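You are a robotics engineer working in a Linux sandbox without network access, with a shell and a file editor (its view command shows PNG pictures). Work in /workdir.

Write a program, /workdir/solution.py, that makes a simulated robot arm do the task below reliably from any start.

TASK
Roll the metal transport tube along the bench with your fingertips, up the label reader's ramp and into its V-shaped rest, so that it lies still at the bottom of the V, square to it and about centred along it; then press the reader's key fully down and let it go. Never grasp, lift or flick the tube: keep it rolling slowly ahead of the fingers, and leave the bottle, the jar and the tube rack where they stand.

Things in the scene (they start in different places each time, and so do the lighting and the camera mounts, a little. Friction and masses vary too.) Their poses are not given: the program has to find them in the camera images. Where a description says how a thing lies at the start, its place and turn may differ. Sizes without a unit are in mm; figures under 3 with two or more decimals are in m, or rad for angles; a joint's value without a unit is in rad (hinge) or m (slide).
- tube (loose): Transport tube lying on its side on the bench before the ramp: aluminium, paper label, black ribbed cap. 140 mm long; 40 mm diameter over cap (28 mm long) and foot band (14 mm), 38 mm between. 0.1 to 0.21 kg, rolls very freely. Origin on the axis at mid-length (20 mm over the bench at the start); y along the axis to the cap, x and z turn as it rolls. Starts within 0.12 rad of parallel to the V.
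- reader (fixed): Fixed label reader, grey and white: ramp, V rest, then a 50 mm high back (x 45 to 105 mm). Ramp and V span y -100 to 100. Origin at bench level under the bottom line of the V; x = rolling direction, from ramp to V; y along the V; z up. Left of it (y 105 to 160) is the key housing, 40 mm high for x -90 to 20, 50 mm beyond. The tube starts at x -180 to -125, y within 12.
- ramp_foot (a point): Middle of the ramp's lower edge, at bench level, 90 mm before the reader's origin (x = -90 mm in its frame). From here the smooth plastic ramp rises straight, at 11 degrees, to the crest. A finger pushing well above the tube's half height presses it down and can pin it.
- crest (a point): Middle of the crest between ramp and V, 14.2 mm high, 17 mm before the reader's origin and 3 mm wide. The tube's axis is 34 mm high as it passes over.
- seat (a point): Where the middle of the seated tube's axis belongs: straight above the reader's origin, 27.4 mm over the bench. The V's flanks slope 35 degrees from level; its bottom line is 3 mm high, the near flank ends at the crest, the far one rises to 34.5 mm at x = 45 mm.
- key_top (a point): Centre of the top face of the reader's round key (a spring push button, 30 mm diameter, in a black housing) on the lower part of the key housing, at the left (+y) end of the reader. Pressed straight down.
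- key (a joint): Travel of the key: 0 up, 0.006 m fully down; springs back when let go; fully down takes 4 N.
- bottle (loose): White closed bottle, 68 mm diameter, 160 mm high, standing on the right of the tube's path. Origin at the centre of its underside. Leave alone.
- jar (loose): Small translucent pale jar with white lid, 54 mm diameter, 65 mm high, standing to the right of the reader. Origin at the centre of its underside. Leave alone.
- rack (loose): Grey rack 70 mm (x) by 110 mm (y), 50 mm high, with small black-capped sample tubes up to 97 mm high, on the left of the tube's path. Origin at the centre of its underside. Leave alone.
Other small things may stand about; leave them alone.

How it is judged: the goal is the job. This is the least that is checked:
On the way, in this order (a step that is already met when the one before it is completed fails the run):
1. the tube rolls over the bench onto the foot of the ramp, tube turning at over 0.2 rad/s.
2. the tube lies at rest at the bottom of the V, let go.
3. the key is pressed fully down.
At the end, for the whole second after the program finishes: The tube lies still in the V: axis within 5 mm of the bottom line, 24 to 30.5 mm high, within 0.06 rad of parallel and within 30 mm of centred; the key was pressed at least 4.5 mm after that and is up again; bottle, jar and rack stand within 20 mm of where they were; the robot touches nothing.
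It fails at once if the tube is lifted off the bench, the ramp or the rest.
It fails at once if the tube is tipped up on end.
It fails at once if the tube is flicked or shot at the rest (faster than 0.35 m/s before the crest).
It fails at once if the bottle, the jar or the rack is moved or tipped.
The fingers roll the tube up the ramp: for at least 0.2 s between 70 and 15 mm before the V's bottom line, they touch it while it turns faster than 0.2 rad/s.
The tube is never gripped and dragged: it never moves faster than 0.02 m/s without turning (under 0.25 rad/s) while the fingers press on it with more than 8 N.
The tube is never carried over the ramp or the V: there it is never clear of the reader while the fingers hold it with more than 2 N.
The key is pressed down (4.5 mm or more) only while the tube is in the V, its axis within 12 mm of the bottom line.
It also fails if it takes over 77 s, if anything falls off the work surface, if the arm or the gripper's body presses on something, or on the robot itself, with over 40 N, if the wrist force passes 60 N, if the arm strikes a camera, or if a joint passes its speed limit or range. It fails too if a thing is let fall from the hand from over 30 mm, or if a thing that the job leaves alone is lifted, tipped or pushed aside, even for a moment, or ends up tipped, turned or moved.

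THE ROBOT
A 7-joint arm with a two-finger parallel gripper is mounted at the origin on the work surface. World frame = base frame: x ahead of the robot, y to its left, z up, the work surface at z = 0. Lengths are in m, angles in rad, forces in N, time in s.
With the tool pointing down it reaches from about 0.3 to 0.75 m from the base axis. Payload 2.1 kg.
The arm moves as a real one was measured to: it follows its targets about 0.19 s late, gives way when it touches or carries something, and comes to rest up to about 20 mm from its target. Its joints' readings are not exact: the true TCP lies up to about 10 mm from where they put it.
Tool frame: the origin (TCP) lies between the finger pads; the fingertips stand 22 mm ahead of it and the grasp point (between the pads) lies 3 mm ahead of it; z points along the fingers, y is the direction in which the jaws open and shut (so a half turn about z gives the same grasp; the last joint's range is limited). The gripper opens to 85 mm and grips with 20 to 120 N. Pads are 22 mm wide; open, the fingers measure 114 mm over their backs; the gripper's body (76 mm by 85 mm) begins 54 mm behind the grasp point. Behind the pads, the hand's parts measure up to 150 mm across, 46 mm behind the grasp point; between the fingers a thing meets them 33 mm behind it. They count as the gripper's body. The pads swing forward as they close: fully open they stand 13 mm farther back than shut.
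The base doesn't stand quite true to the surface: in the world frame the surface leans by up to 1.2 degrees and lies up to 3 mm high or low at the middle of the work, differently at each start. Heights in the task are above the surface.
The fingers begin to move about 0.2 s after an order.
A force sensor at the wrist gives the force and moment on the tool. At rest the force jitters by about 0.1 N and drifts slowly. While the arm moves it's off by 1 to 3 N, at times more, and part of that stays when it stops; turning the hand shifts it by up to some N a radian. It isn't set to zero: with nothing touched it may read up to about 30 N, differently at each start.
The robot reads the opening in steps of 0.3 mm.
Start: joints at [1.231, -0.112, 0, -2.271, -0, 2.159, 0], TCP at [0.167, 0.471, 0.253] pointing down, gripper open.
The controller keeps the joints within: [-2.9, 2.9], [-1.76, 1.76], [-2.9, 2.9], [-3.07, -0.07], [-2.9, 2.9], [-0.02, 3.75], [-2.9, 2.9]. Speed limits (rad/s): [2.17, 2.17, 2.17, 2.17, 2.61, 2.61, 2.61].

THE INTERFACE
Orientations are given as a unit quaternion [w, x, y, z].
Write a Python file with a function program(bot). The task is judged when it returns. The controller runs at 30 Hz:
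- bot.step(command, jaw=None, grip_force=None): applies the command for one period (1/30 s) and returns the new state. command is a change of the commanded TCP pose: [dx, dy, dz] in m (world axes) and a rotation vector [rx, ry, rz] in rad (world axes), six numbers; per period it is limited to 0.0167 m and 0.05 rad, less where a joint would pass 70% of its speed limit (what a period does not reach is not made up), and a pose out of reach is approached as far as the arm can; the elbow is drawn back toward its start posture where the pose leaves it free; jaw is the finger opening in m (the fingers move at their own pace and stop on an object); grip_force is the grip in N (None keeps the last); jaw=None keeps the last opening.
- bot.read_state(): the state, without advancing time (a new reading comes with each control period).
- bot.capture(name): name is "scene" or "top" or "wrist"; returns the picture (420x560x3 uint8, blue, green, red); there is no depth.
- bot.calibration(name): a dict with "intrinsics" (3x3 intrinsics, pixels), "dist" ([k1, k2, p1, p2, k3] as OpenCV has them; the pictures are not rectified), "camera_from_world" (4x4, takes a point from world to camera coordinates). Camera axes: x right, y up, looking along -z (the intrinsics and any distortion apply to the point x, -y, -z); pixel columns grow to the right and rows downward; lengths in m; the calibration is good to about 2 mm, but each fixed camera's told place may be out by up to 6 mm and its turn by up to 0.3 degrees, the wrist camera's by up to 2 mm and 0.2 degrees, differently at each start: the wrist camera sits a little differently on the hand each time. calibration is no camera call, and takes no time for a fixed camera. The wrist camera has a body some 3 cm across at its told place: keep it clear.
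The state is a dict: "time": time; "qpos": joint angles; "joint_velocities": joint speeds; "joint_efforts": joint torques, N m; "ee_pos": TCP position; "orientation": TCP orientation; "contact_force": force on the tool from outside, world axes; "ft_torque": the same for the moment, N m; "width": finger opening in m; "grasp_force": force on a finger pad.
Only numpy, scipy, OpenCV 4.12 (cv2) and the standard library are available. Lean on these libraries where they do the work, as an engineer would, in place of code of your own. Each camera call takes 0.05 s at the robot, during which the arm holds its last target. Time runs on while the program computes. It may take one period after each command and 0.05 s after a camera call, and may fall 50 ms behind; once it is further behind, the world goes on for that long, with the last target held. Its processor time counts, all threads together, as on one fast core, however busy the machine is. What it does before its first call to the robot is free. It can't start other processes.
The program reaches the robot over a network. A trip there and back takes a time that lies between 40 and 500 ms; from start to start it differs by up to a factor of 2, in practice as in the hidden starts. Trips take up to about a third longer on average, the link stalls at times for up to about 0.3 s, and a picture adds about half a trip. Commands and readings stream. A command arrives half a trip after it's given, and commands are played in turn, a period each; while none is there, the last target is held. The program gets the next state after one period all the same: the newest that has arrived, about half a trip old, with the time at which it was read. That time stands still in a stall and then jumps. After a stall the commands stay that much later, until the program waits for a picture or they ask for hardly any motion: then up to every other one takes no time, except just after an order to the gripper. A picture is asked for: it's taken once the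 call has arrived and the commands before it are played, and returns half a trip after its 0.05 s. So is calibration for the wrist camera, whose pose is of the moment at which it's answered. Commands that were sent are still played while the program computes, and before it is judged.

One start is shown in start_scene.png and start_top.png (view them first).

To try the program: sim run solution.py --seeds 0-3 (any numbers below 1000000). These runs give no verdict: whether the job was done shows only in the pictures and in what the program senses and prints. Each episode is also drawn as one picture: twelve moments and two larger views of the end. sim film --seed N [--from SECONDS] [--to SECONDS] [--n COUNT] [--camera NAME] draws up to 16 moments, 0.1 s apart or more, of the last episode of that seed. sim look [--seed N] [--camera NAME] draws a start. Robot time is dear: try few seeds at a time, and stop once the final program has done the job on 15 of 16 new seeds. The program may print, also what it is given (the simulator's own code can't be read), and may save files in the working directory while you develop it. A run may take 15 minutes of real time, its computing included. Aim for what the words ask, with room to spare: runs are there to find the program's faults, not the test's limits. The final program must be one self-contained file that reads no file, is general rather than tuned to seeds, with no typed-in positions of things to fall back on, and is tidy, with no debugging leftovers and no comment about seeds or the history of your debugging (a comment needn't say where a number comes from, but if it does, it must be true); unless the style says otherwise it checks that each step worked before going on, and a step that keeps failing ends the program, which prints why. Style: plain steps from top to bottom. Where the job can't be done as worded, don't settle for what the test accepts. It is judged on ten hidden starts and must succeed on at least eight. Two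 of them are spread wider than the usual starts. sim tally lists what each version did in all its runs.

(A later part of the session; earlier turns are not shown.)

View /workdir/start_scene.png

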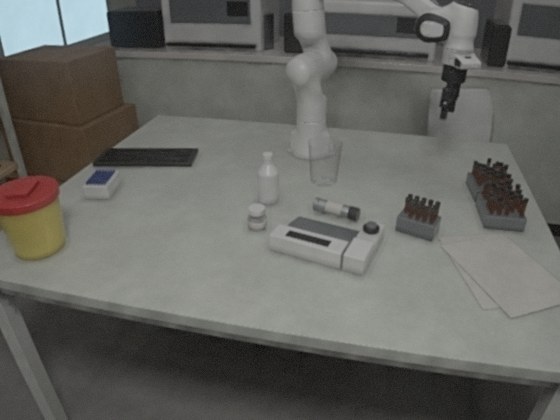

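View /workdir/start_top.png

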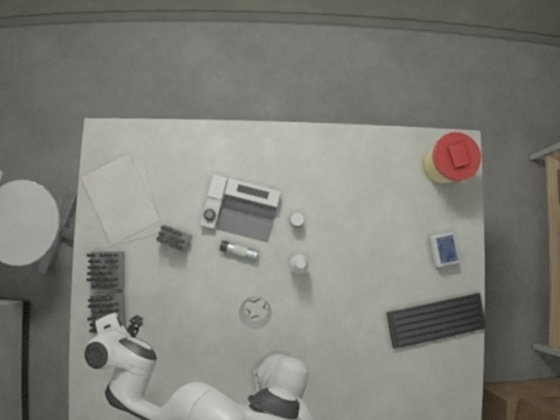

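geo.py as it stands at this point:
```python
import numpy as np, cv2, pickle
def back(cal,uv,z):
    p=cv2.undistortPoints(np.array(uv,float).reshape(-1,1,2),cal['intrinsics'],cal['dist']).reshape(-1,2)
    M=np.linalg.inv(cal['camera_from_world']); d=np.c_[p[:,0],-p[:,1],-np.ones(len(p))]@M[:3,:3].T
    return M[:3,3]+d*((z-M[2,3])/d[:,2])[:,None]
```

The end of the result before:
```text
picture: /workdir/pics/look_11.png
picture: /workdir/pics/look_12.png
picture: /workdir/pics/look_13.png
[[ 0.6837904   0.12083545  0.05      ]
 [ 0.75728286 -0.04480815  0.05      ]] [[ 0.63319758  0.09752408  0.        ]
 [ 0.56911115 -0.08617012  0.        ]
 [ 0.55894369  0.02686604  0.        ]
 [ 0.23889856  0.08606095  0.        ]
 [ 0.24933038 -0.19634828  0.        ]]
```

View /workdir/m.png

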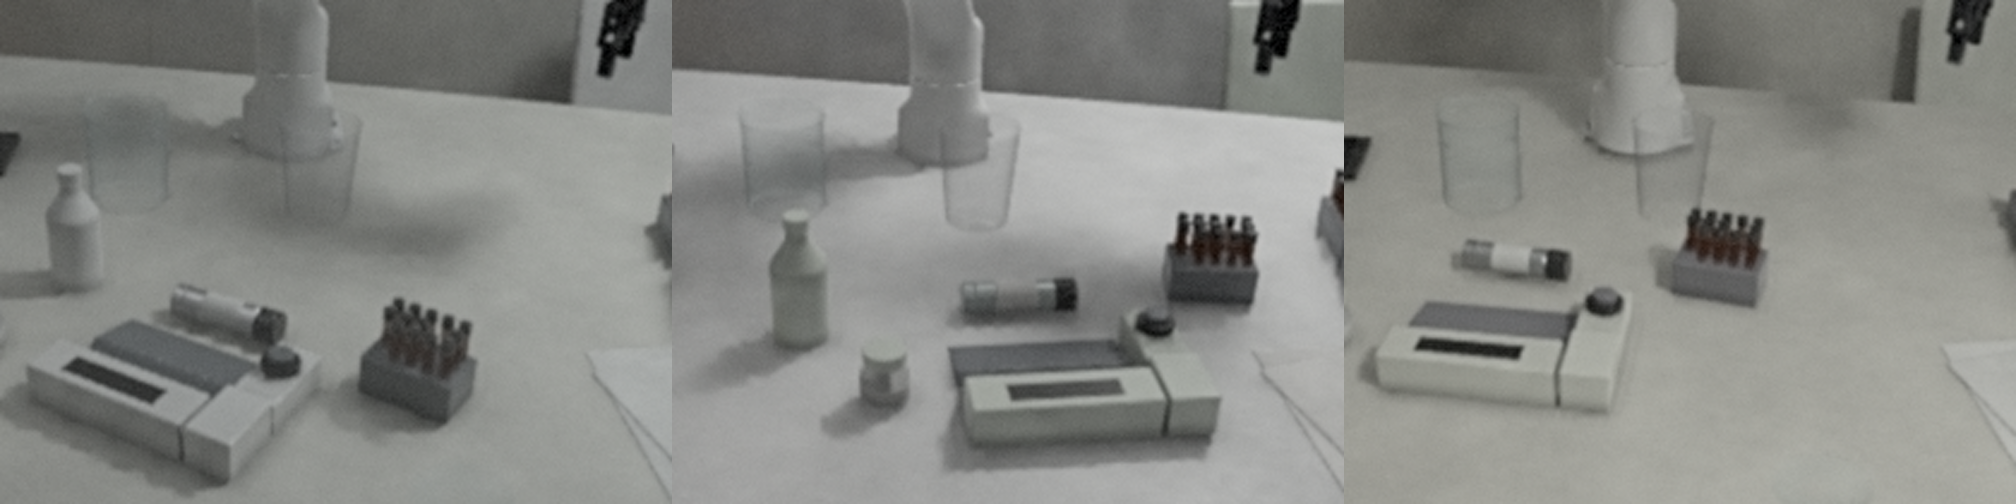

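```bash
cd /workdir; cat > probe.py <<'E'
import numpy as np, cv2, pickle, time
from scipy.spatial.transform import Rotation as R
np.set_printoptions(precision=4,suppress=True,linewidth=150)
def rot(s): return R.from_quat(s['orientation'],scalar_first=True)
def program(bot):
    s=bot.read_state(); log=[]; pics=[]
    c={'p':np.array(s['ee_pos']),'r':rot(s)}
    def step(p,r,jaw=None):
        s=bot.step(np.r_[p-c['p'],(r*c['r'].inv()).as_rotvec()],jaw=jaw); c['p']=p;c['r']=r
        log.append((p,r.as_quat(),s)); return s
    def move(p,r,T,jaw=None):
        p0,r0=c['p'],c['r']; n=int(T*30); w=(r*r0.inv()).as_rotvec()
        for i in range(1,n+1):
            u=i/n;u=u*u*(3-2*u); step(p0+u*(p-p0),R.from_rotvec(u*w)*r0,jaw)
        for i in range(25): s=step(p,r)
        print(round(s['time'],2),'err',(s['ee_pos']-p)*1e3,(rot(s)*r.inv()).as_rotvec(),s['contact_force'])
    def pic(n='wrist'):
        pics.append((n,bot.capture(n),bot.calibration(n),bot.read_state()))
        if n=='wrist':
            s=pics[-1][3];M=np.linalg.inv(pics[-1][2]['camera_from_world']); print('cam in tool',rot(s).inv().apply(M[:3,3]-s['ee_pos']))
    yaw=-.335; F=R.from_euler('z',yaw); O=np.array([.686,-.024,0]); D=F*R.from_euler('x',np.pi)
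    W=lambda *p:O+F.apply(p)
    pic('top');pic('scene')
    move(W(-.06,.02,.25),D,4); pic()
    move(W(-.06,.06,.16),D,1.5); pic()
    move(W(-.12,.02,.20),R.from_rotvec(F.apply([0,-.3,0]))*D,2); pic()
    move(W(-.02,.12,.12),D,2); pic()
    move(W(-.12,0,.12),D,2); pic()
    move(W(-.19,0,.12),D,1.5,jaw=.065); pic()
    move(W(-.19,0,.06),D,1.5); pic();pic('scene')
    p=c['p']
    for i in range(150):
        p=p-[0,0,.0005]; s=step(p,D)
        if i==10: f0=s['contact_force']
        if i>10 and s['contact_force'][2]-f0[2]>6: break
    print('touch',s['ee_pos'],p); pic()
    move(p+[0,0,.02],D,1); pic()
    pickle.dump((log,pics),open('d/p1.pkl','wb'))
E
sim run probe.py --seeds 0; python -c "
import pickle,cv2,numpy as np
l,p=pickle.load(open('d/p1.pkl','rb'))
w=[x[1] for x in p if x[0]=='wrist']
cv2.imwrite('m.png',np.vstack([np.hstack(w[i:i+3]) for i in (0,3,6)]))
"
```

View /workdir/m.png

```text
seed 0: ran (29.53 s)
  peaks (forces smoothed over 0.04 s; joint_speed as a share of its limit): {'wrist_N': 7.63, 'joint_speed': 0.27}
  printed:
    5.15 err [-0.6176  0.4563 -3.8866] [ 0.0001 -0.0196  0.0198] [  7.7292  14.2535 -25.341 ]
    cam in tool [-0.072  -0.0017 -0.1196]
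    7.75 err [-3.1309  1.1428 -1.7944] [0.0055 0.0092 0.0158] [  8.11    14.4338 -25.1966]
    cam in tool [-0.072  -0.0017 -0.1196]
    10.85 err [ 4.7041  0.4725 -5.614 ] [0.     0.0178 0.0116] [  8.1152  14.4605 -25.0083]
    cam in tool [-0.072  -0.0018 -0.1196]
    14.02 err [-1.257  -1.7786 -2.3096] [-0.0252 -0.0232 -0.0146] [  8.0211  14.3705 -24.9196]
    cam in tool [-0.072  -0.0017 -0.1196]
    17.12 err [ 4.6357  1.2594 -5.9843] [-0.0187  0.0117 -0.0119] [  8.142   14.3327 -25.0745]
    cam in tool [-0.072  -0.0018 -0.1196]
    19.74 err [ 4.4025 -5.226  -5.4812] [-0.0119  0.0141  0.0221] [  8.0301  14.3902 -25.1107]
    cam in tool [-0.072  -0.0017 -0.1196]
    22.34 err [-1.2157 -4.8795  0.5139] [-0.0093  0.0083  0.0231] [  8.2862  14.588  -25.0159]
    cam in tool [-0.072  -0.0017 -0.1196]
    touch [0.5025 0.034  0.0205] [0.5066 0.0385 0.0145]
    cam in tool [-0.072  -0.0018 -0.1196]
    27.93 err [ 1.2192 -4.0202 -7.8177] [-0.0069 -0.0068  0.0237] [  7.9273  14.3686 -25.0552]
    cam in tool [-0.072  -0.0018 -0.1196]
seed 0 drawn, picture: /workdir/pics/film_2_0.png
1 run
```

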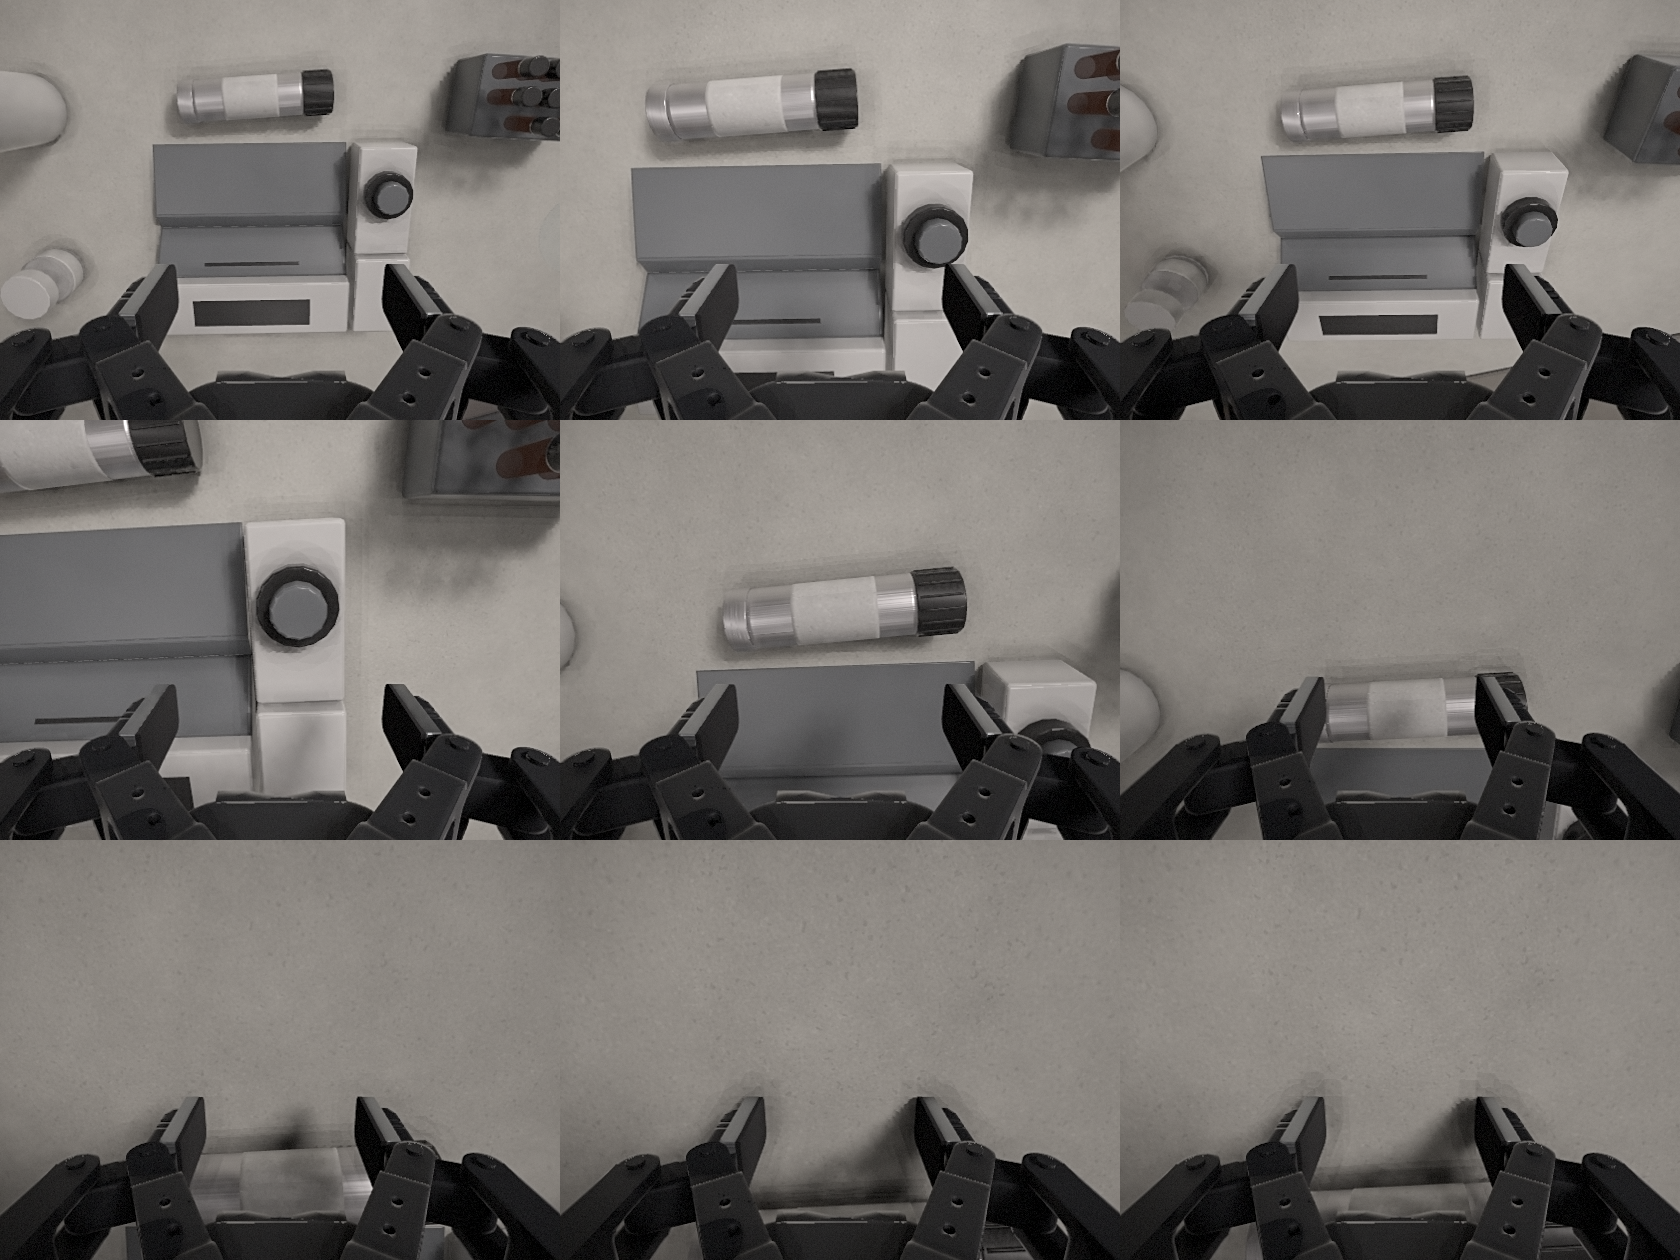

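```bash
cd /workdir; python -c "
import pickle,cv2,numpy as np
l,p=pickle.load(open('d/p1.pkl','rb'))
w=[x[1] for x in p if x[0]=='wrist']
cv2.imwrite('m.png',cv2.resize(w[0][50:350,130:450],None,fx=5,fy=5,interpolation=cv2.INTER_CUBIC))
from scipy.spatial.transform import Rotation as R
np.set_printoptions(precision=1,suppress=True,linewidth=150)
for a,q,s in l[-190::5]: print(round(s['time'],2),a*1e3,(s['ee_pos']-a)*1e3,s['contact_force'])
"
```

View /workdir/m.png

```text
20.91 [506.6  38.5  81.1] [-0.4 -5.3 19.4] [  8.   14.2 -25.2]
21.07 [506.6  38.5  72.1] [-0.8 -5.2 18.1] [  8.5  14.2 -25.1]
21.24 [506.6  38.5  65. ] [-0.8 -5.1 14.9] [  8.5  14.3 -24.9]
21.41 [506.6  38.5  60.8] [-0.9 -5.  10.2] [  8.   15.  -24.9]
21.57 [506.6  38.5  60. ] [-1.1 -4.9  4.4] [  8.   14.7 -25.3]
21.74 [506.6  38.5  60. ] [-1.3 -5.   0.9] [  8.1  14.4 -25.2]
21.91 [506.6  38.5  60. ] [-1.3 -4.9  0.5] [  8.2  14.5 -24.9]
22.07 [506.6  38.5  60. ] [-1.2 -4.9  0.5] [  8.1  14.5 -25. ]
22.24 [506.6  38.5  60. ] [-1.2 -4.9  0.5] [  8.1  14.6 -25. ]
22.86 [506.6  38.5  59. ] [-1.2 -4.8  1.5] [  8.3  14.6 -25. ]
23.02 [506.6  38.5  56.5] [-1.2 -4.8  4. ] [  8.1  14.6 -25. ]
23.19 [506.6  38.5  54. ] [-1.  -4.8  5.9] [  7.9  14.4 -24.9]
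23.36 [506.6  38.5  51.5] [-1.  -4.8  6.2] [  8.2  14.5 -25. ]
23.52 [506.6  38.5  49. ] [-1.2 -4.7  5.8] [  8.2  14.7 -25.2]
23.69 [506.6  38.5  46.5] [-1.4 -4.7  5.6] [  7.6  14.2 -24.9]
23.86 [506.6  38.5  44. ] [-1.5 -4.7  5.7] [  8.2  14.5 -25.1]
24.02 [506.6  38.5  41.5] [-1.7 -4.6  5.7] [  8.   14.7 -25.2]
24.19 [506.6  38.5  39. ] [-1.8 -4.6  5.7] [  8.1  14.4 -25. ]
24.36 [506.6  38.5  36.5] [-2.  -4.6  5.7] [  7.9  14.4 -25. ]
24.52 [506.6  38.5  34. ] [-2.2 -4.6  5.7] [  7.9  14.2 -24.8]
24.69 [506.6  38.5  31.5] [-2.4 -4.6  5.7] [  7.9  14.6 -25. ]
24.86 [506.6  38.5  29. ] [-2.6 -4.6  5.7] [  8.4  14.5 -25.1]
25.02 [506.6  38.5  26.5] [-2.9 -4.5  5.7] [  8.3  14.3 -25.3]
25.19 [506.6  38.5  24. ] [-3.1 -4.5  5.7] [  8.1  14.3 -25.1]
25.36 [506.6  38.5  21.5] [-3.4 -4.5  5.7] [  8.   14.4 -25. ]
25.52 [506.6  38.5  19. ] [-3.6 -4.5  5.8] [  8.3  14.3 -25.2]
25.69 [506.6  38.5  16.5] [-3.9 -4.5  5.8] [  7.8  14.4 -24.8]
26.12 [506.6  38.5  14.6] [-4.  -4.4  6. ] [  4.4  13.5 -18.2]
26.29 [506.6  38.5  16.6] [-4.  -4.4  3.9] [  4.4  13.5 -18.5]
26.46 [506.6  38.5  20.6] [-4.  -4.4 -0.1] [  4.3  13.5 -18.3]
26.62 [506.6  38.5  25.5] [-4.  -4.4 -4.9] [  4.6  13.3 -18.6]
26.79 [506.6  38.5  30.2] [-3.9 -4.4 -9.5] [  4.9  13.5 -21.9]
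26.92 [506.6  38.5  33.5] [ -3.5  -4.4 -12.6] [  7.9  14.5 -25.1]
26.92 [506.6  38.5  34.5] [ -3.5  -4.4 -13.6] [  7.9  14.5 -25.1]
27.29 [506.6  38.5  34.5] [ 0.1 -4.1 -9.6] [  8.2  14.5 -25.3]
27.46 [506.6  38.5  34.5] [ 0.7 -4.1 -8.6] [  8.   14.4 -25.1]
27.62 [506.6  38.5  34.5] [ 1.2 -4.  -7.9] [  8.1  14.4 -24.9]
27.79 [506.6  38.5  34.5] [ 1.2 -4.  -7.8] [  8.1  14.5 -25.2]
```

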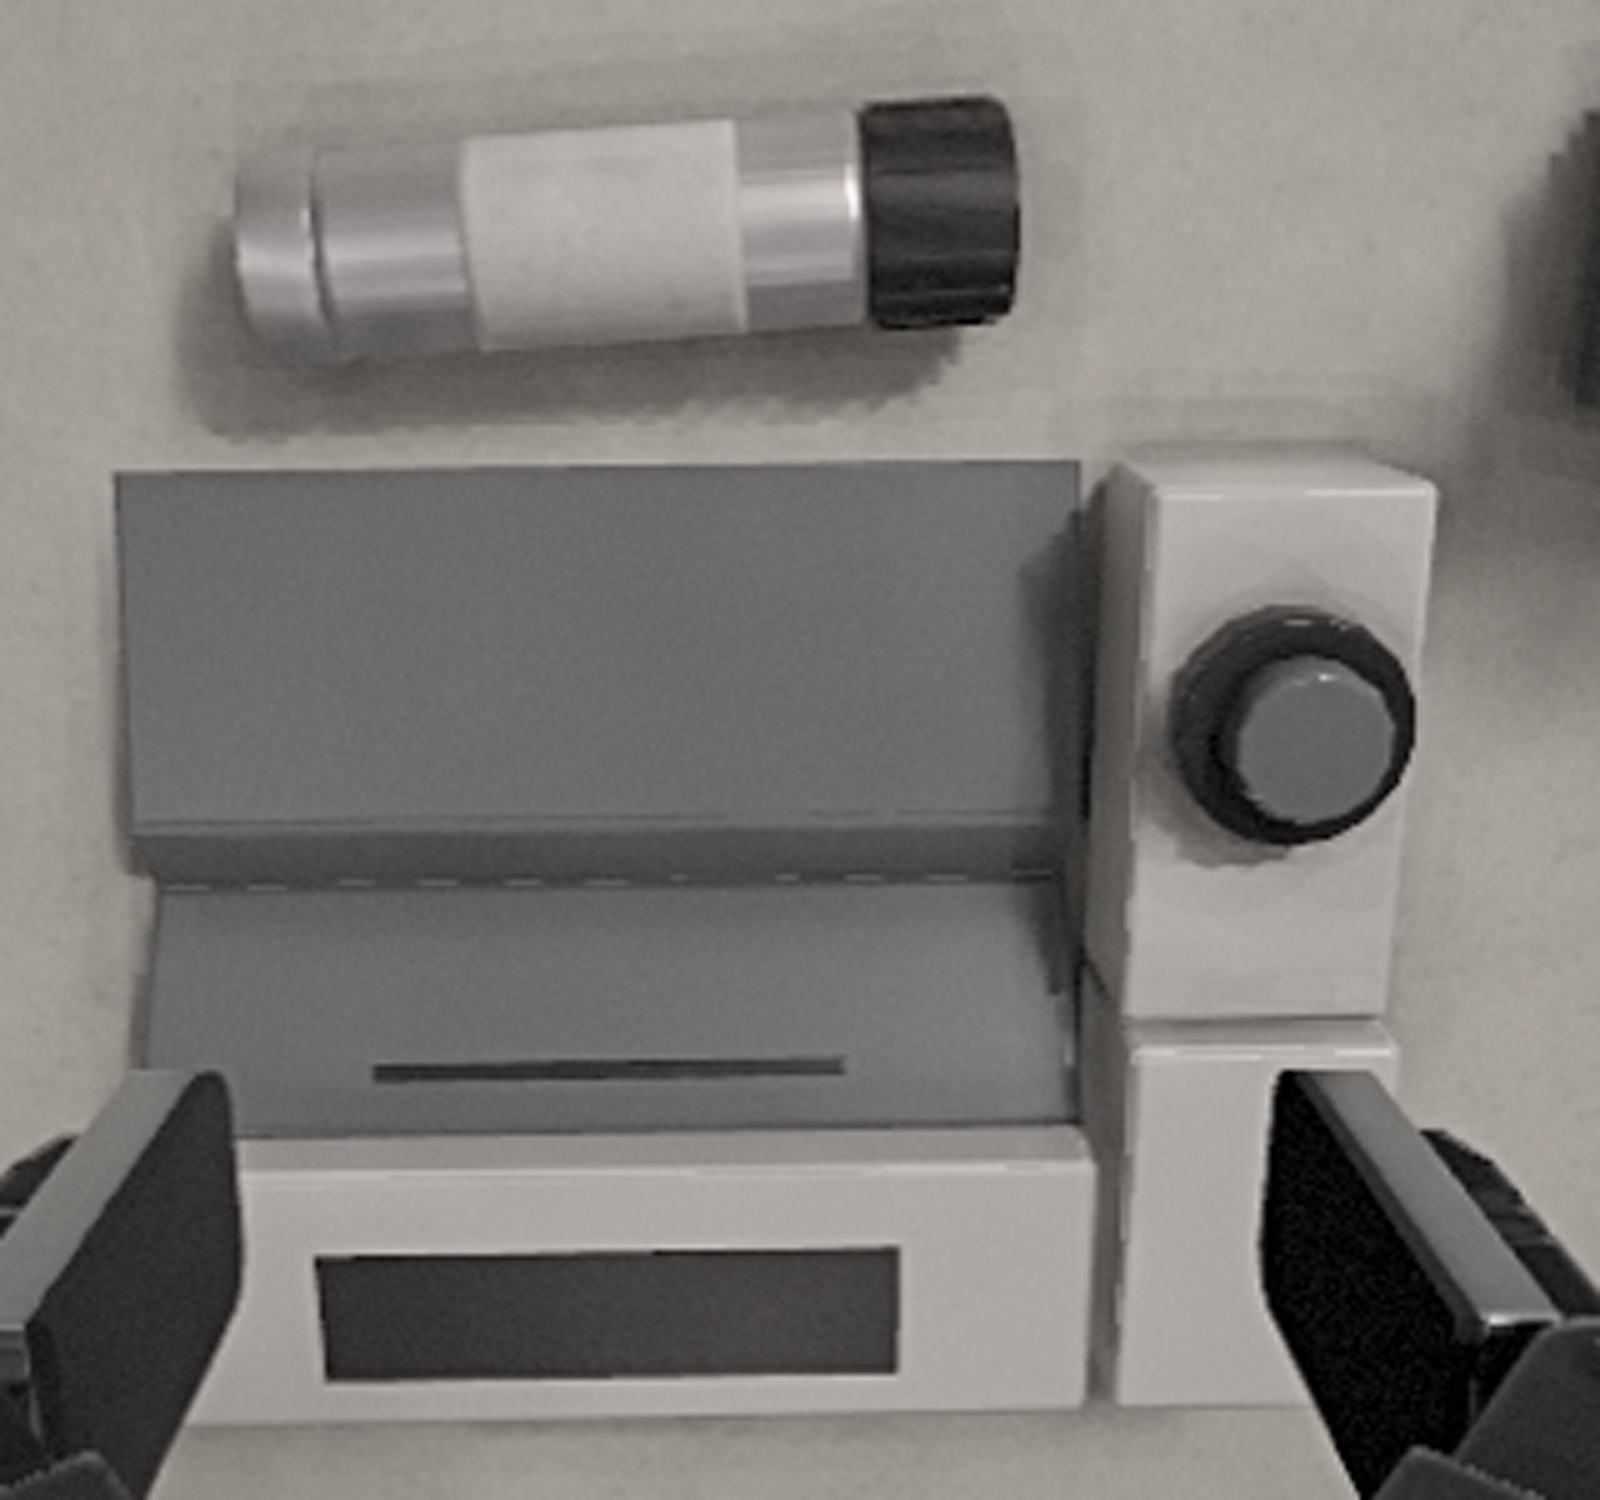

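```bash
cd /workdir; cat >> geo.py <<'E'
def proj(cal,P):
    M=cal['camera_from_world']; q=(np.array(P,float).reshape(-1,3)@M[:3,:3].T+M[:3,3])*[1,-1,-1]
    return cv2.projectPoints(q,np.zeros(3),np.zeros(3),cal['intrinsics'],cal['dist'])[0].reshape(-1,2)
E
cat > fit.py <<'E'
from geo import *
from scipy.optimize import least_squares
from scipy.spatial.transform import Rotation as R
np.set_printoptions(precision=1,suppress=True,linewidth=150)
l,p=pickle.load(open('d/p1.pkl','rb')); w=[x for x in p if x[0]=='wrist']
f=lambda x,y:((x+.5)/5-.5+130,(y+.5)/5-.5+50)
pts=[((-90,-100,0),f(115,473)),((-90,100,0),f(1079,461)),((-90,160,40),f(1438,487)),((0,-100,3),f(159,888)),((45,100,34.5),f(1079,1122)),((105,100,50),f(1088,1407)),((20,160,40),f(1386,1015)),((-17,-100,14.2),f(133,830))]
P=np.array([a for a,b in pts])/1e3;U=np.array([b for a,b in pts])
def T(x):
    M=np.eye(4);M[:3,:3]=R.from_rotvec(x[3:]).as_matrix();M[:3,3]=x[:3];return M
def loc(c,x): return dict(c,camera_from_world=c['camera_from_world']@T(x))
r=least_squares(lambda x:np.r_[(proj(loc(w[0][2],x),P)-U).ravel(),x[3:5]/.02],[.686,-.024,0,0,0,-.335]);print(r.x*1e3,r.fun)
c=loc(w[0][2],r.x)
print(back(c,[f(316,1259),f(900,1247),f(897,1372),f(327,1382)],.0505)*1e3)
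print(back(c,[f(373,1073),f(845,1065)],.027)*1e3)
for z in (.05,.055,.06):
  print(z,back(c,[f(1316,745),f(1237,745),f(1395,745)],z)*1e3, back(loc(w[3][2],r.x),[(299.5,610.5-420)],z)*1e3, back(loc(w[1][2],r.x),[(938.5-560,241.5)],z)*1e3, back(loc(w[2][2],r.x),[(1531-1120,229)],z)*1e3)
print(back(c,[f(1168,715),f(1290,605)],.04)*1e3,back(c,[f(1416,720),f(1295,845)],.05)*1e3)
print('tube',back(c,[f(940,213),f(607,232),f(245,255),f(465,140),f(733,120)],.02)*1e3)
for k in (1,2,3,4): print(k,proj(loc(w[k][2],r.x),P[:3]))
E
python fit.py
```

```text
[ 688.9  -29.     2.5  -10.4   -3.5 -305.2] [-0.   0.4 -0.1 -0.   0.3 -0.7 -0.  -0.2  0.8 -0.2 -0.6 -0.1 -0.5  0.8  0.2  0.1 -0.5 -0.2]
[[ 64.3 -60.6  50.5]
 [ 64.4  59.6  50.5]
 [ 94.8  59.4  50.5]
 [ 94.1 -60.9  50.5]]
[[ 34.2 -51.   27. ]
 [ 34.5  49.8  27. ]]
0.05 [[-42.3 137.3  50. ]
 [-42.5 122.2  50. ]
 [-42.  152.4  50. ]] [[-42.8 134.6  50. ]] [[-42.1 136.7  50. ]] [[-40.2 140.8  50. ]]
0.055 [[-43.8 135.5  55. ]
 [-44.  120.6  55. ]
 [-43.5 150.4  55. ]] [[-44.3 134.4  55. ]] [[-44.1 135.1  55. ]] [[-44.  138.5  55. ]]
0.06 [[-45.3 133.7  60. ]
 [-45.5 119.   60. ]
 [-45.  148.3  60. ]] [[-45.7 134.2  60. ]] [[-46.2 133.6  60. ]] [[-47.8 136.2  60. ]]
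[[-45.8 111.3  40. ]
 [-67.2 133.5  40. ]] [[-46.9 156.   50. ]
 [-22.2 134.9  50. ]]
tube [[-139.5   67.6   20. ]
 [-136.8    4.6   20. ]
 [-133.5  -63.9   20. ]
 [-153.5  -21.2   20. ]
 [-156.4   28.7   20. ]]
1 [[ 70.8 167.7]
 [319.1 163.5]
 [411.9 171.4]]
2 [[137.2 156.3]
 [358.  152.2]
 [442.2 171.5]]
3 [[-57.1 116.8]
 [240.6 101.9]
 [343.5  99. ]]
4 [[132.5 253. ]
 [407.4 243.7]
 [528.8 265.7]]
```

```bash
cd /workdir; cat > solution.py <<'E'
"""Roll the transport tube up the reader's ramp into its V rest, then press the reader's key.

Lengths are in m. Unless named otherwise, places are in the reader's frame: origin on the
bench under the V, x from ramp to V, y along the V, z up. A frame is a 4x4 matrix.
"""
from collections import deque

import cv2
import numpy as np
from scipy.ndimage import gaussian_filter1d, map_coordinates
from scipy.optimize import least_squares
from scipy.spatial.transform import Rotation

DT = 1 / 30

# The reader and the tube.
RAMP_X, RAMP_Z = (-0.090, -0.019), (0.0, 0.0142)
SEAT_Z = 0.0274
KEY_TOP = np.array([-0.045, 0.1325, 0.058])
TUBE_RADIUS = 0.020
CAP_OFFSET = 0.056          # from the tube's middle to the middle of its cap

# The hand points down with its jaws along the V, so both fingers push with their edges.
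HAND_DOWN = Rotation.from_euler("x", np.pi)
JAW_OPEN = 0.085
TIP_OPEN, TIP_SHUT = 0.009, 0.022   # fingertips ahead of the TCP
FINGER_HALF_WIDTH = 0.011
FINGER_Y = 0.046                    # open fingers, either side of the TCP

TIP_CLEARANCE = 0.009       # over bench and ramp: well below the tube's half height
ROLL_SPEED = 0.020
ROLL_END_X = -0.025         # fingers' front edges: the tube tips in at -0.035, rests at -0.019
FAR_LOOK = (-0.075, 0.0, 0.25)
NEAR_LOOK = (-0.020, 0.050, 0.17)


class Failure(Exception):
    """A step did not work."""


# ---------------------------------------------------------------- geometry

def make_frame(position, rotvec):
    frame = np.eye(4)
    frame[:3, :3] = Rotation.from_rotvec(rotvec).as_matrix()
    frame[:3, 3] = position
    return frame


def transform(frame, points):
    return np.asarray(points) @ frame[:3, :3].T + frame[:3, 3]


# ---------------------------------------------------------------- vision

def take_picture(bot, name):
    """Return an undistorted grey picture and its 3x4 projection from the world."""
    picture = bot.capture(name)
    calibration = bot.calibration(name)
    intrinsics = np.asarray(calibration["intrinsics"])
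    grey = cv2.cvtColor(picture, cv2.COLOR_BGR2GRAY).astype(np.float32)
    grey = cv2.undistort(grey, intrinsics, np.asarray(calibration["dist"]))
    camera_from_world = np.asarray(calibration["camera_from_world"])[:3]
    return grey, intrinsics @ np.diag([1, -1, -1]) @ camera_from_world


def project(projection, points):
    pixels = transform(projection, points)
    return pixels[:, :2] / pixels[:, 2:]


def plan_view(view, frame, corner, shape, pitch):
    """Resample a level plane of the frame: rows along x, columns along y, from the corner."""
    grey, projection = view
    grid = np.array([[0, pitch, corner[0]], [pitch, 0, corner[1]], [0, 0, corner[2]], [0, 0, 1]])
    return cv2.warpPerspective(grey, projection @ frame @ grid, shape[::-1],
                               flags=cv2.INTER_LINEAR | cv2.WARP_INVERSE_MAP,
                               borderMode=cv2.BORDER_REPLICATE)


def find_reader(view):
    """Rough frame of the reader: match a drawing of its top over the arm's reach."""
    drawing = np.full((195, 260), 180, np.float32)      # 1 mm a pixel, from x -90, y -100
    drawing[:135, :205] = 100                           # ramp and V
    drawing[155:185, 40:160] = 50                       # display
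    cv2.circle(drawing, (232, 45), 22, 40, -1)          # key housing
    cv2.circle(drawing, (232, 45), 14, 90, -1)          # key
    pitch = 0.004
    drawing = cv2.resize(drawing, None, fx=0.25, fy=0.25, interpolation=cv2.INTER_AREA)
    best_score, best_frame = 0.0, None
    for yaw in np.arange(-1.0, 1.01, 0.04):
        frame = make_frame((0.6, 0, 0), (0, 0, yaw))
        plan = plan_view(view, frame, (-0.44, -0.44, 0.04), (220, 220), pitch)
        scores = cv2.matchTemplate(plan, drawing, cv2.TM_CCOEFF_NORMED)
        _, score, _, (column, row) = cv2.minMaxLoc(scores)
        if score > best_score:
            origin = ((row - 0.5) * pitch - 0.44 + 0.090, (column - 0.5) * pitch - 0.44 + 0.100, 0)
            best_score, best_frame = score, frame @ make_frame(origin, (0, 0, 0))
    if best_score < 0.5:
        raise Failure("the reader is not in the top camera's picture")
    return best_frame


def reader_edges():
    """Points on the reader's dark-to-light edges, each with the light side on its left."""
    lines = [((-90, -100, 0), (-90, 100, 0)),           # ramp foot
             ((-19, -100, 14.2), (-90, -100, 0)),       # ramp's right side
             ((45, 100, 34.5), (45, -100, 34.5)),       # top of the far flank
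             ((64.5, -60, 50.5), (64.5, 60, 50.5)),     # display
             ((64.5, 60, 50.5), (94.5, 60, 50.5)),
             ((94.5, 60, 50.5), (94.5, -60, 50.5)),
             ((94.5, -60, 50.5), (64.5, -60, 50.5))]
    points, tangents = [], []
    for start, end in np.array(lines) / 1000:
        length = np.linalg.norm(end - start)
        for share in np.linspace(0.08, 0.92, max(8, int(length / 0.007))):
            points.append(start + share * (end - start))
            tangents.append((end - start) / length)
    for angle in np.linspace(0, 2 * np.pi, 28, endpoint=False):     # rim of the key
        points.append(KEY_TOP + 0.015 * np.array([np.cos(angle), np.sin(angle), 0]))
        tangents.append((-np.sin(angle), np.cos(angle), 0))
    return np.array(points), np.array(tangents)


def clear_of_hand(pixels):
    """Which pixels of the wrist picture are not hidden by the open hand."""
    column, row = pixels.T
    above_fingers = (column > 8) & (column < 552) & (row > 8) & (row < 250)
    between_fingers = (column > 195) & (column < 365) & (row > 8) & (row < 350)
    return above_fingers | between_fingers


def refine_reader(view, frame):
    """Fit the reader's frame to its edges in a wrist picture."""
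    grey, projection = view
    grey = np.log(cv2.GaussianBlur(grey, (0, 0), 0.7) + 20)
    all_points, all_tangents = reader_edges()
    change = np.zeros(6)
    prior = np.array([0.02, 0.02, 0.005, 0.01, 0.01, 0.1])

    def camera(change):
        return projection @ frame @ make_frame(change[:3], change[3:])

    for reach in (18, 12, 6, 3, 3):
        seen = clear_of_hand(project(camera(change), all_points))
        points, tangents = all_points[seen], all_tangents[seen]
        pixels = project(camera(change), points)
        along = project(camera(change), points + 0.001 * tangents) - pixels
        normals = np.c_[along[:, 1], -along[:, 0]] / np.linalg.norm(along, axis=1)[:, None]
        offsets = np.arange(-reach, reach + 0.1, 0.25)
        probes = pixels[:, None] + offsets[:, None] * normals[:, None]
        profiles = map_coordinates(grey, [probes[..., 1], probes[..., 0]], order=1, mode="nearest")
        slopes = 4 * gaussian_filter1d(profiles, 2, order=1, mode="nearest")
        edges = pixels + offsets[slopes.argmax(axis=1), None] * normals
        found = slopes.max(axis=1) > 0.02

        def misfit(change):
            distance = np.sum((project(camera(change), points) - edges) * normals, axis=1)
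            return np.r_[distance[found], change / prior]

        fit = least_squares(misfit, change, x_scale=prior, loss="soft_l1", f_scale=reach / 6)
        change = fit.x
    if np.sum(np.abs(fit.fun[:-6]) < 1.2) < max(40, 0.55 * len(points)):
        raise Failure("the reader's edges do not fit the wrist picture")
    return frame @ make_frame(change[:3], change[3:])


def find_tube(view, reader, height, x_range):
    """Return x, y and yaw of the tube whose axis lies at that height within that range."""
    pitch = 0.001
    corner = np.array([x_range[0] - 0.025, -0.104, height])
    plan = plan_view(view, reader, corner, (int(np.ptp(x_range) / pitch) + 50, 208), pitch)

    # The cap is the darkest patch of its size.
    darkest, _, spot, _ = cv2.minMaxLoc(cv2.blur(plan, (22, 32)))
    dark = (plan < darkest + 0.4 * (np.percentile(plan, 20) - darkest)).astype(np.uint8)
    dark = cv2.morphologyEx(dark, cv2.MORPH_CLOSE, np.ones((5, 5)))
    dark = cv2.morphologyEx(dark, cv2.MORPH_OPEN, np.ones((15, 15)))
    _, labels, stats, centres = cv2.connectedComponentsWithStats(dark)
    label = labels[spot[::-1]]
    if label == 0 or not 700 < stats[label, cv2.CC_STAT_AREA] < 1900:
        raise Failure("the tube's cap is not in the wrist picture")
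    cap = corner[:2] + pitch * centres[label][::-1]

    # Outline and highlights run along the axis: at the right yaw they line up.
    side = np.sign(cap[1])

    def sharpness(yaw):
        frame = reader @ make_frame((*cap, 0), (0, 0, yaw))
        body = plan_view(view, frame, (-0.025, -side * 0.066 - 0.045, height), (50, 90), pitch)
        return np.sum(np.diff(body.mean(axis=1)) ** 2)

    yaw = max(np.arange(-0.35, 0.351, 0.005), key=sharpness)
    x, y = cap - side * CAP_OFFSET * np.array([-np.sin(yaw), np.cos(yaw)])
    return x, y, yaw


# ---------------------------------------------------------------- motion

class Arm:
    """Leads the TCP along paths in the reader's frame.

    Joint friction leaves the arm short of its targets, so a slow integrator trims the
    commands until the measured pose lies on the recent part of the path.
    """

    def __init__(self, bot):
        self.bot = bot
        self.state = bot.read_state()
        self.reader = np.eye(4)
        self.target = self.sent = self.measured_pose()
        self.recent = deque([self.target], maxlen=18)
        self.trim = np.zeros(6)

    def measured_pose(self):
        return (np.array(self.state["ee_pos"]),
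                Rotation.from_quat(self.state["orientation"], scalar_first=True))

    def position(self):
        return transform(np.linalg.inv(self.reader), self.state["ee_pos"])

    def target_position(self):
        return transform(np.linalg.inv(self.reader), self.target[0])

    def force(self):
        return self.reader[:3, :3].T @ self.state["contact_force"]

    def pose_at(self, place):
        return transform(self.reader, place), Rotation.from_matrix(self.reader[:3, :3]) * HAND_DOWN

    def step(self, target, gain=0.0, jaw=None):
        self.target = target
        self.recent.append(target)
        position, rotation = self.measured_pose()
        nearest = min(self.recent, key=lambda pose: np.linalg.norm(pose[0] - position))
        error = np.r_[nearest[0] - position, (nearest[1] * rotation.inv()).as_rotvec()]
        limit = np.repeat([0.025, 0.06], 3)
        self.trim = np.clip(self.trim + gain * DT * error, -limit, limit)
        command = target[0] + self.trim[:3], Rotation.from_rotvec(self.trim[3:]) * target[1]
        change = np.r_[command[0] - self.sent[0], (command[1] * self.sent[1].inv()).as_rotvec()]
        self.sent = command
        self.state = self.bot.step(change, jaw=jaw)

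    def hold(self, seconds, jaw=None):
        """Keep the command as it is; return the mean force of the last few readings."""
        forces = []
        for _ in range(round(seconds / DT)):
            self.step(self.target, jaw=jaw)
            forces.append(self.force())
        return np.mean(forces[-6:], axis=0)

    def move(self, place, speed=0.12, jaw=None):
        """Go straight to a place, starting and stopping smoothly."""
        (start, start_rotation), (end, end_rotation) = self.target, self.pose_at(place)
        turn = (end_rotation * start_rotation.inv()).as_rotvec()
        seconds = max(np.linalg.norm(end - start) / speed, np.linalg.norm(turn) / 0.45, 0.6)
        for phase in np.linspace(0, np.pi, round(seconds / DT)):
            share = (1 - np.cos(phase)) / 2
            self.step((start + share * (end - start),
                       Rotation.from_rotvec(share * turn) * start_rotation), jaw=jaw)

    def settle(self, tolerance, seconds=3.0):
        """Trim the command until the TCP is at its target."""
        for count in range(round(seconds / DT)):
            self.step(self.target, gain=1.3)
            miss = np.linalg.norm(self.position() - self.target_position())
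            if miss < tolerance and count > 15:
                return
        if miss > tolerance + 0.006:
            raise Failure(f"the hand stopped {miss * 1000:.0f} mm from its target")

    def press_down(self, lowest, force, speed):
        """Lower the hand until something pushes back; return the (height, force) readings."""
        rest = self.hold(0.3)[2]
        place = self.target_position()
        readings = []
        while self.position()[2] > lowest and place[2] > lowest - 0.03:
            place[2] -= speed * DT
            self.step(self.pose_at(place), gain=np.array([1.0, 1.0, 0.0, 1.0, 1.0, 1.0]))
            readings.append((self.position()[2], self.force()[2] - rest))
            if len(readings) > 2 and min(push for _, push in readings[-2:]) > force:
                return np.array(readings)
        raise Failure("the fingertips met nothing on their way down")


# ---------------------------------------------------------------- the steps

def look(arm, place, height, x_range):
    """Look down from a place: renew the reader's frame and return the tube's x, y and yaw."""
    arm.move(place, speed=0.16, jaw=JAW_OPEN)
    arm.hold(0.8)
    view = take_picture(arm.bot, "wrist")
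    arm.reader = refine_reader(view, arm.reader)
    return find_tube(view, arm.reader, height, x_range)


def feel_bench(arm, x, y):
    """Touch the bench with the open fingers; return the TCP's height at the touch."""
    arm.move((x, y, 0.075))
    arm.settle(0.003)
    arm.move((x, y, TIP_OPEN + 0.016), speed=0.05)
    arm.hold(0.3)
    height = arm.press_down(TIP_OPEN - 0.015, force=5.0, speed=0.010)[-1, 0]
    if height > TIP_OPEN + 0.012:
        raise Failure("the fingers met something above the bench")
    return height


def roll_tube(arm, start_x, y, bench):
    """Walk the fingers along bench and ramp until the tube has tipped over the crest."""
    def place(x):
        return x, y, bench + TIP_CLEARANCE + np.interp(x + FINGER_HALF_WIDTH, RAMP_X, RAMP_Z)

    arm.move(place(start_x))
    arm.settle(0.002)
    rest = arm.hold(0.3)
    end_x = ROLL_END_X - FINGER_HALF_WIDTH
    for x in np.arange(start_x, end_x, ROLL_SPEED * DT):
        arm.step(arm.pose_at(place(x)), gain=1.3)
        if np.linalg.norm(arm.force() - rest) > 12:
            raise Failure("the tube is stuck")
    arm.settle(0.002)
    arm.hold(0.8)
    arm.move(np.add(place(end_x), (-0.008, 0, 0.06)), speed=0.06)


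def press_key(arm):
    arm.move(KEY_TOP + (0, 0, TIP_SHUT + 0.014), jaw=0.0)
    arm.settle(0.0015)
    readings = arm.press_down(KEY_TOP[2] + TIP_SHUT - 0.020, force=8.0, speed=0.008)
    arm.hold(0.4)
    arm.move(KEY_TOP + (0, 0, TIP_SHUT + 0.05), speed=0.05)
    return readings


def program(bot):
    try:
        arm = Arm(bot)
        arm.reader = find_reader(take_picture(bot, "top"))
        x, y, yaw = look(arm, FAR_LOOK, TUBE_RADIUS, (-0.22, -0.10))
        print(x, y, yaw)
        start_x = x - TUBE_RADIUS - FINGER_Y * abs(yaw) - FINGER_HALF_WIDTH - 0.014
        bench = feel_bench(arm, start_x, y)
        print(bench)
        roll_tube(arm, start_x, y, bench)
        x, y, yaw = look(arm, NEAR_LOOK, SEAT_Z, (-0.03, 0.01))
        print(x, y, yaw)
        press_key(arm)
        arm.hold(0.5)
    except Failure as failure:
        print("Stopped:", failure)
E
cat > off.py <<'E'
import pickle,cv2,numpy as np,time,solution as S
from scipy.spatial.transform import Rotation as R
np.set_printoptions(precision=1,suppress=True,linewidth=150)
class B:
    def __init__(s,im,c): s.im,s.c=im,c
    def capture(s,n): return s.im
    def calibration(s,n): return s.c
V=lambda im,c:S.take_picture(B(im,c),'x')
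fs=lambda F:np.r_[F[:3,3],R.from_matrix(F[:3,:3]).as_rotvec()]*1e3
def draw(im,v,F):
    im=cv2.resize(cv2.cvtColor(v[0].astype(np.uint8),cv2.COLOR_GRAY2BGR),None,fx=2,fy=2)
    for u in S.project(v[1]@F,S.reader_edges()[0]): cv2.circle(im,tuple(np.int32((u*2+.5)*16)),16,(0,0,255),-1,cv2.LINE_AA,4)
    return im
if __name__=='__main__':
    l,p=pickle.load(open('d/p1.pkl','rb'))
    t=time.process_time();F=S.find_reader(V(*p[0][1:3]));print(fs(F),time.process_time()-t)
    o=[]
    for k in (2,3,4,5):
        v=V(*p[k][1:3]);t=time.process_time();G=S.refine_reader(v,F);print(fs(G),time.process_time()-t);o.append(draw(p[k][1],v,G))
        if k<5: print(np.array(S.find_tube(v,G,.02,(-.22,-.1)))*1e3,time.process_time()-t)
    cv2.imwrite('m.png',np.vstack([np.hstack(o[:2]),np.hstack(o[2:])]))
E
python off.py
```

```text
[ 682.9  -16.9    0.     0.     0.  -320. ] 0.174844228
[ 687.9  -28.6    4.4   -5.     6.1 -306.9] 0.067392911
[-134.7   10.8   60. ] 0.11828192299999984
[ 688.5  -27.8    6.    -6.2  -19.7 -300.1] 0.05712603399999994
[-134.5   10.    60. ] 0.11270144899999979
[ 686.9  -23.4    7.2   -2.9   10.4 -306.3] 0.061073976999999946
[-133.9   10.1   75. ] 0.12347317399999991
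[ 689.9  -26.8    5.1    9.9  -21.  -299. ] 0.06388238200000007
```

View /workdir/m.png

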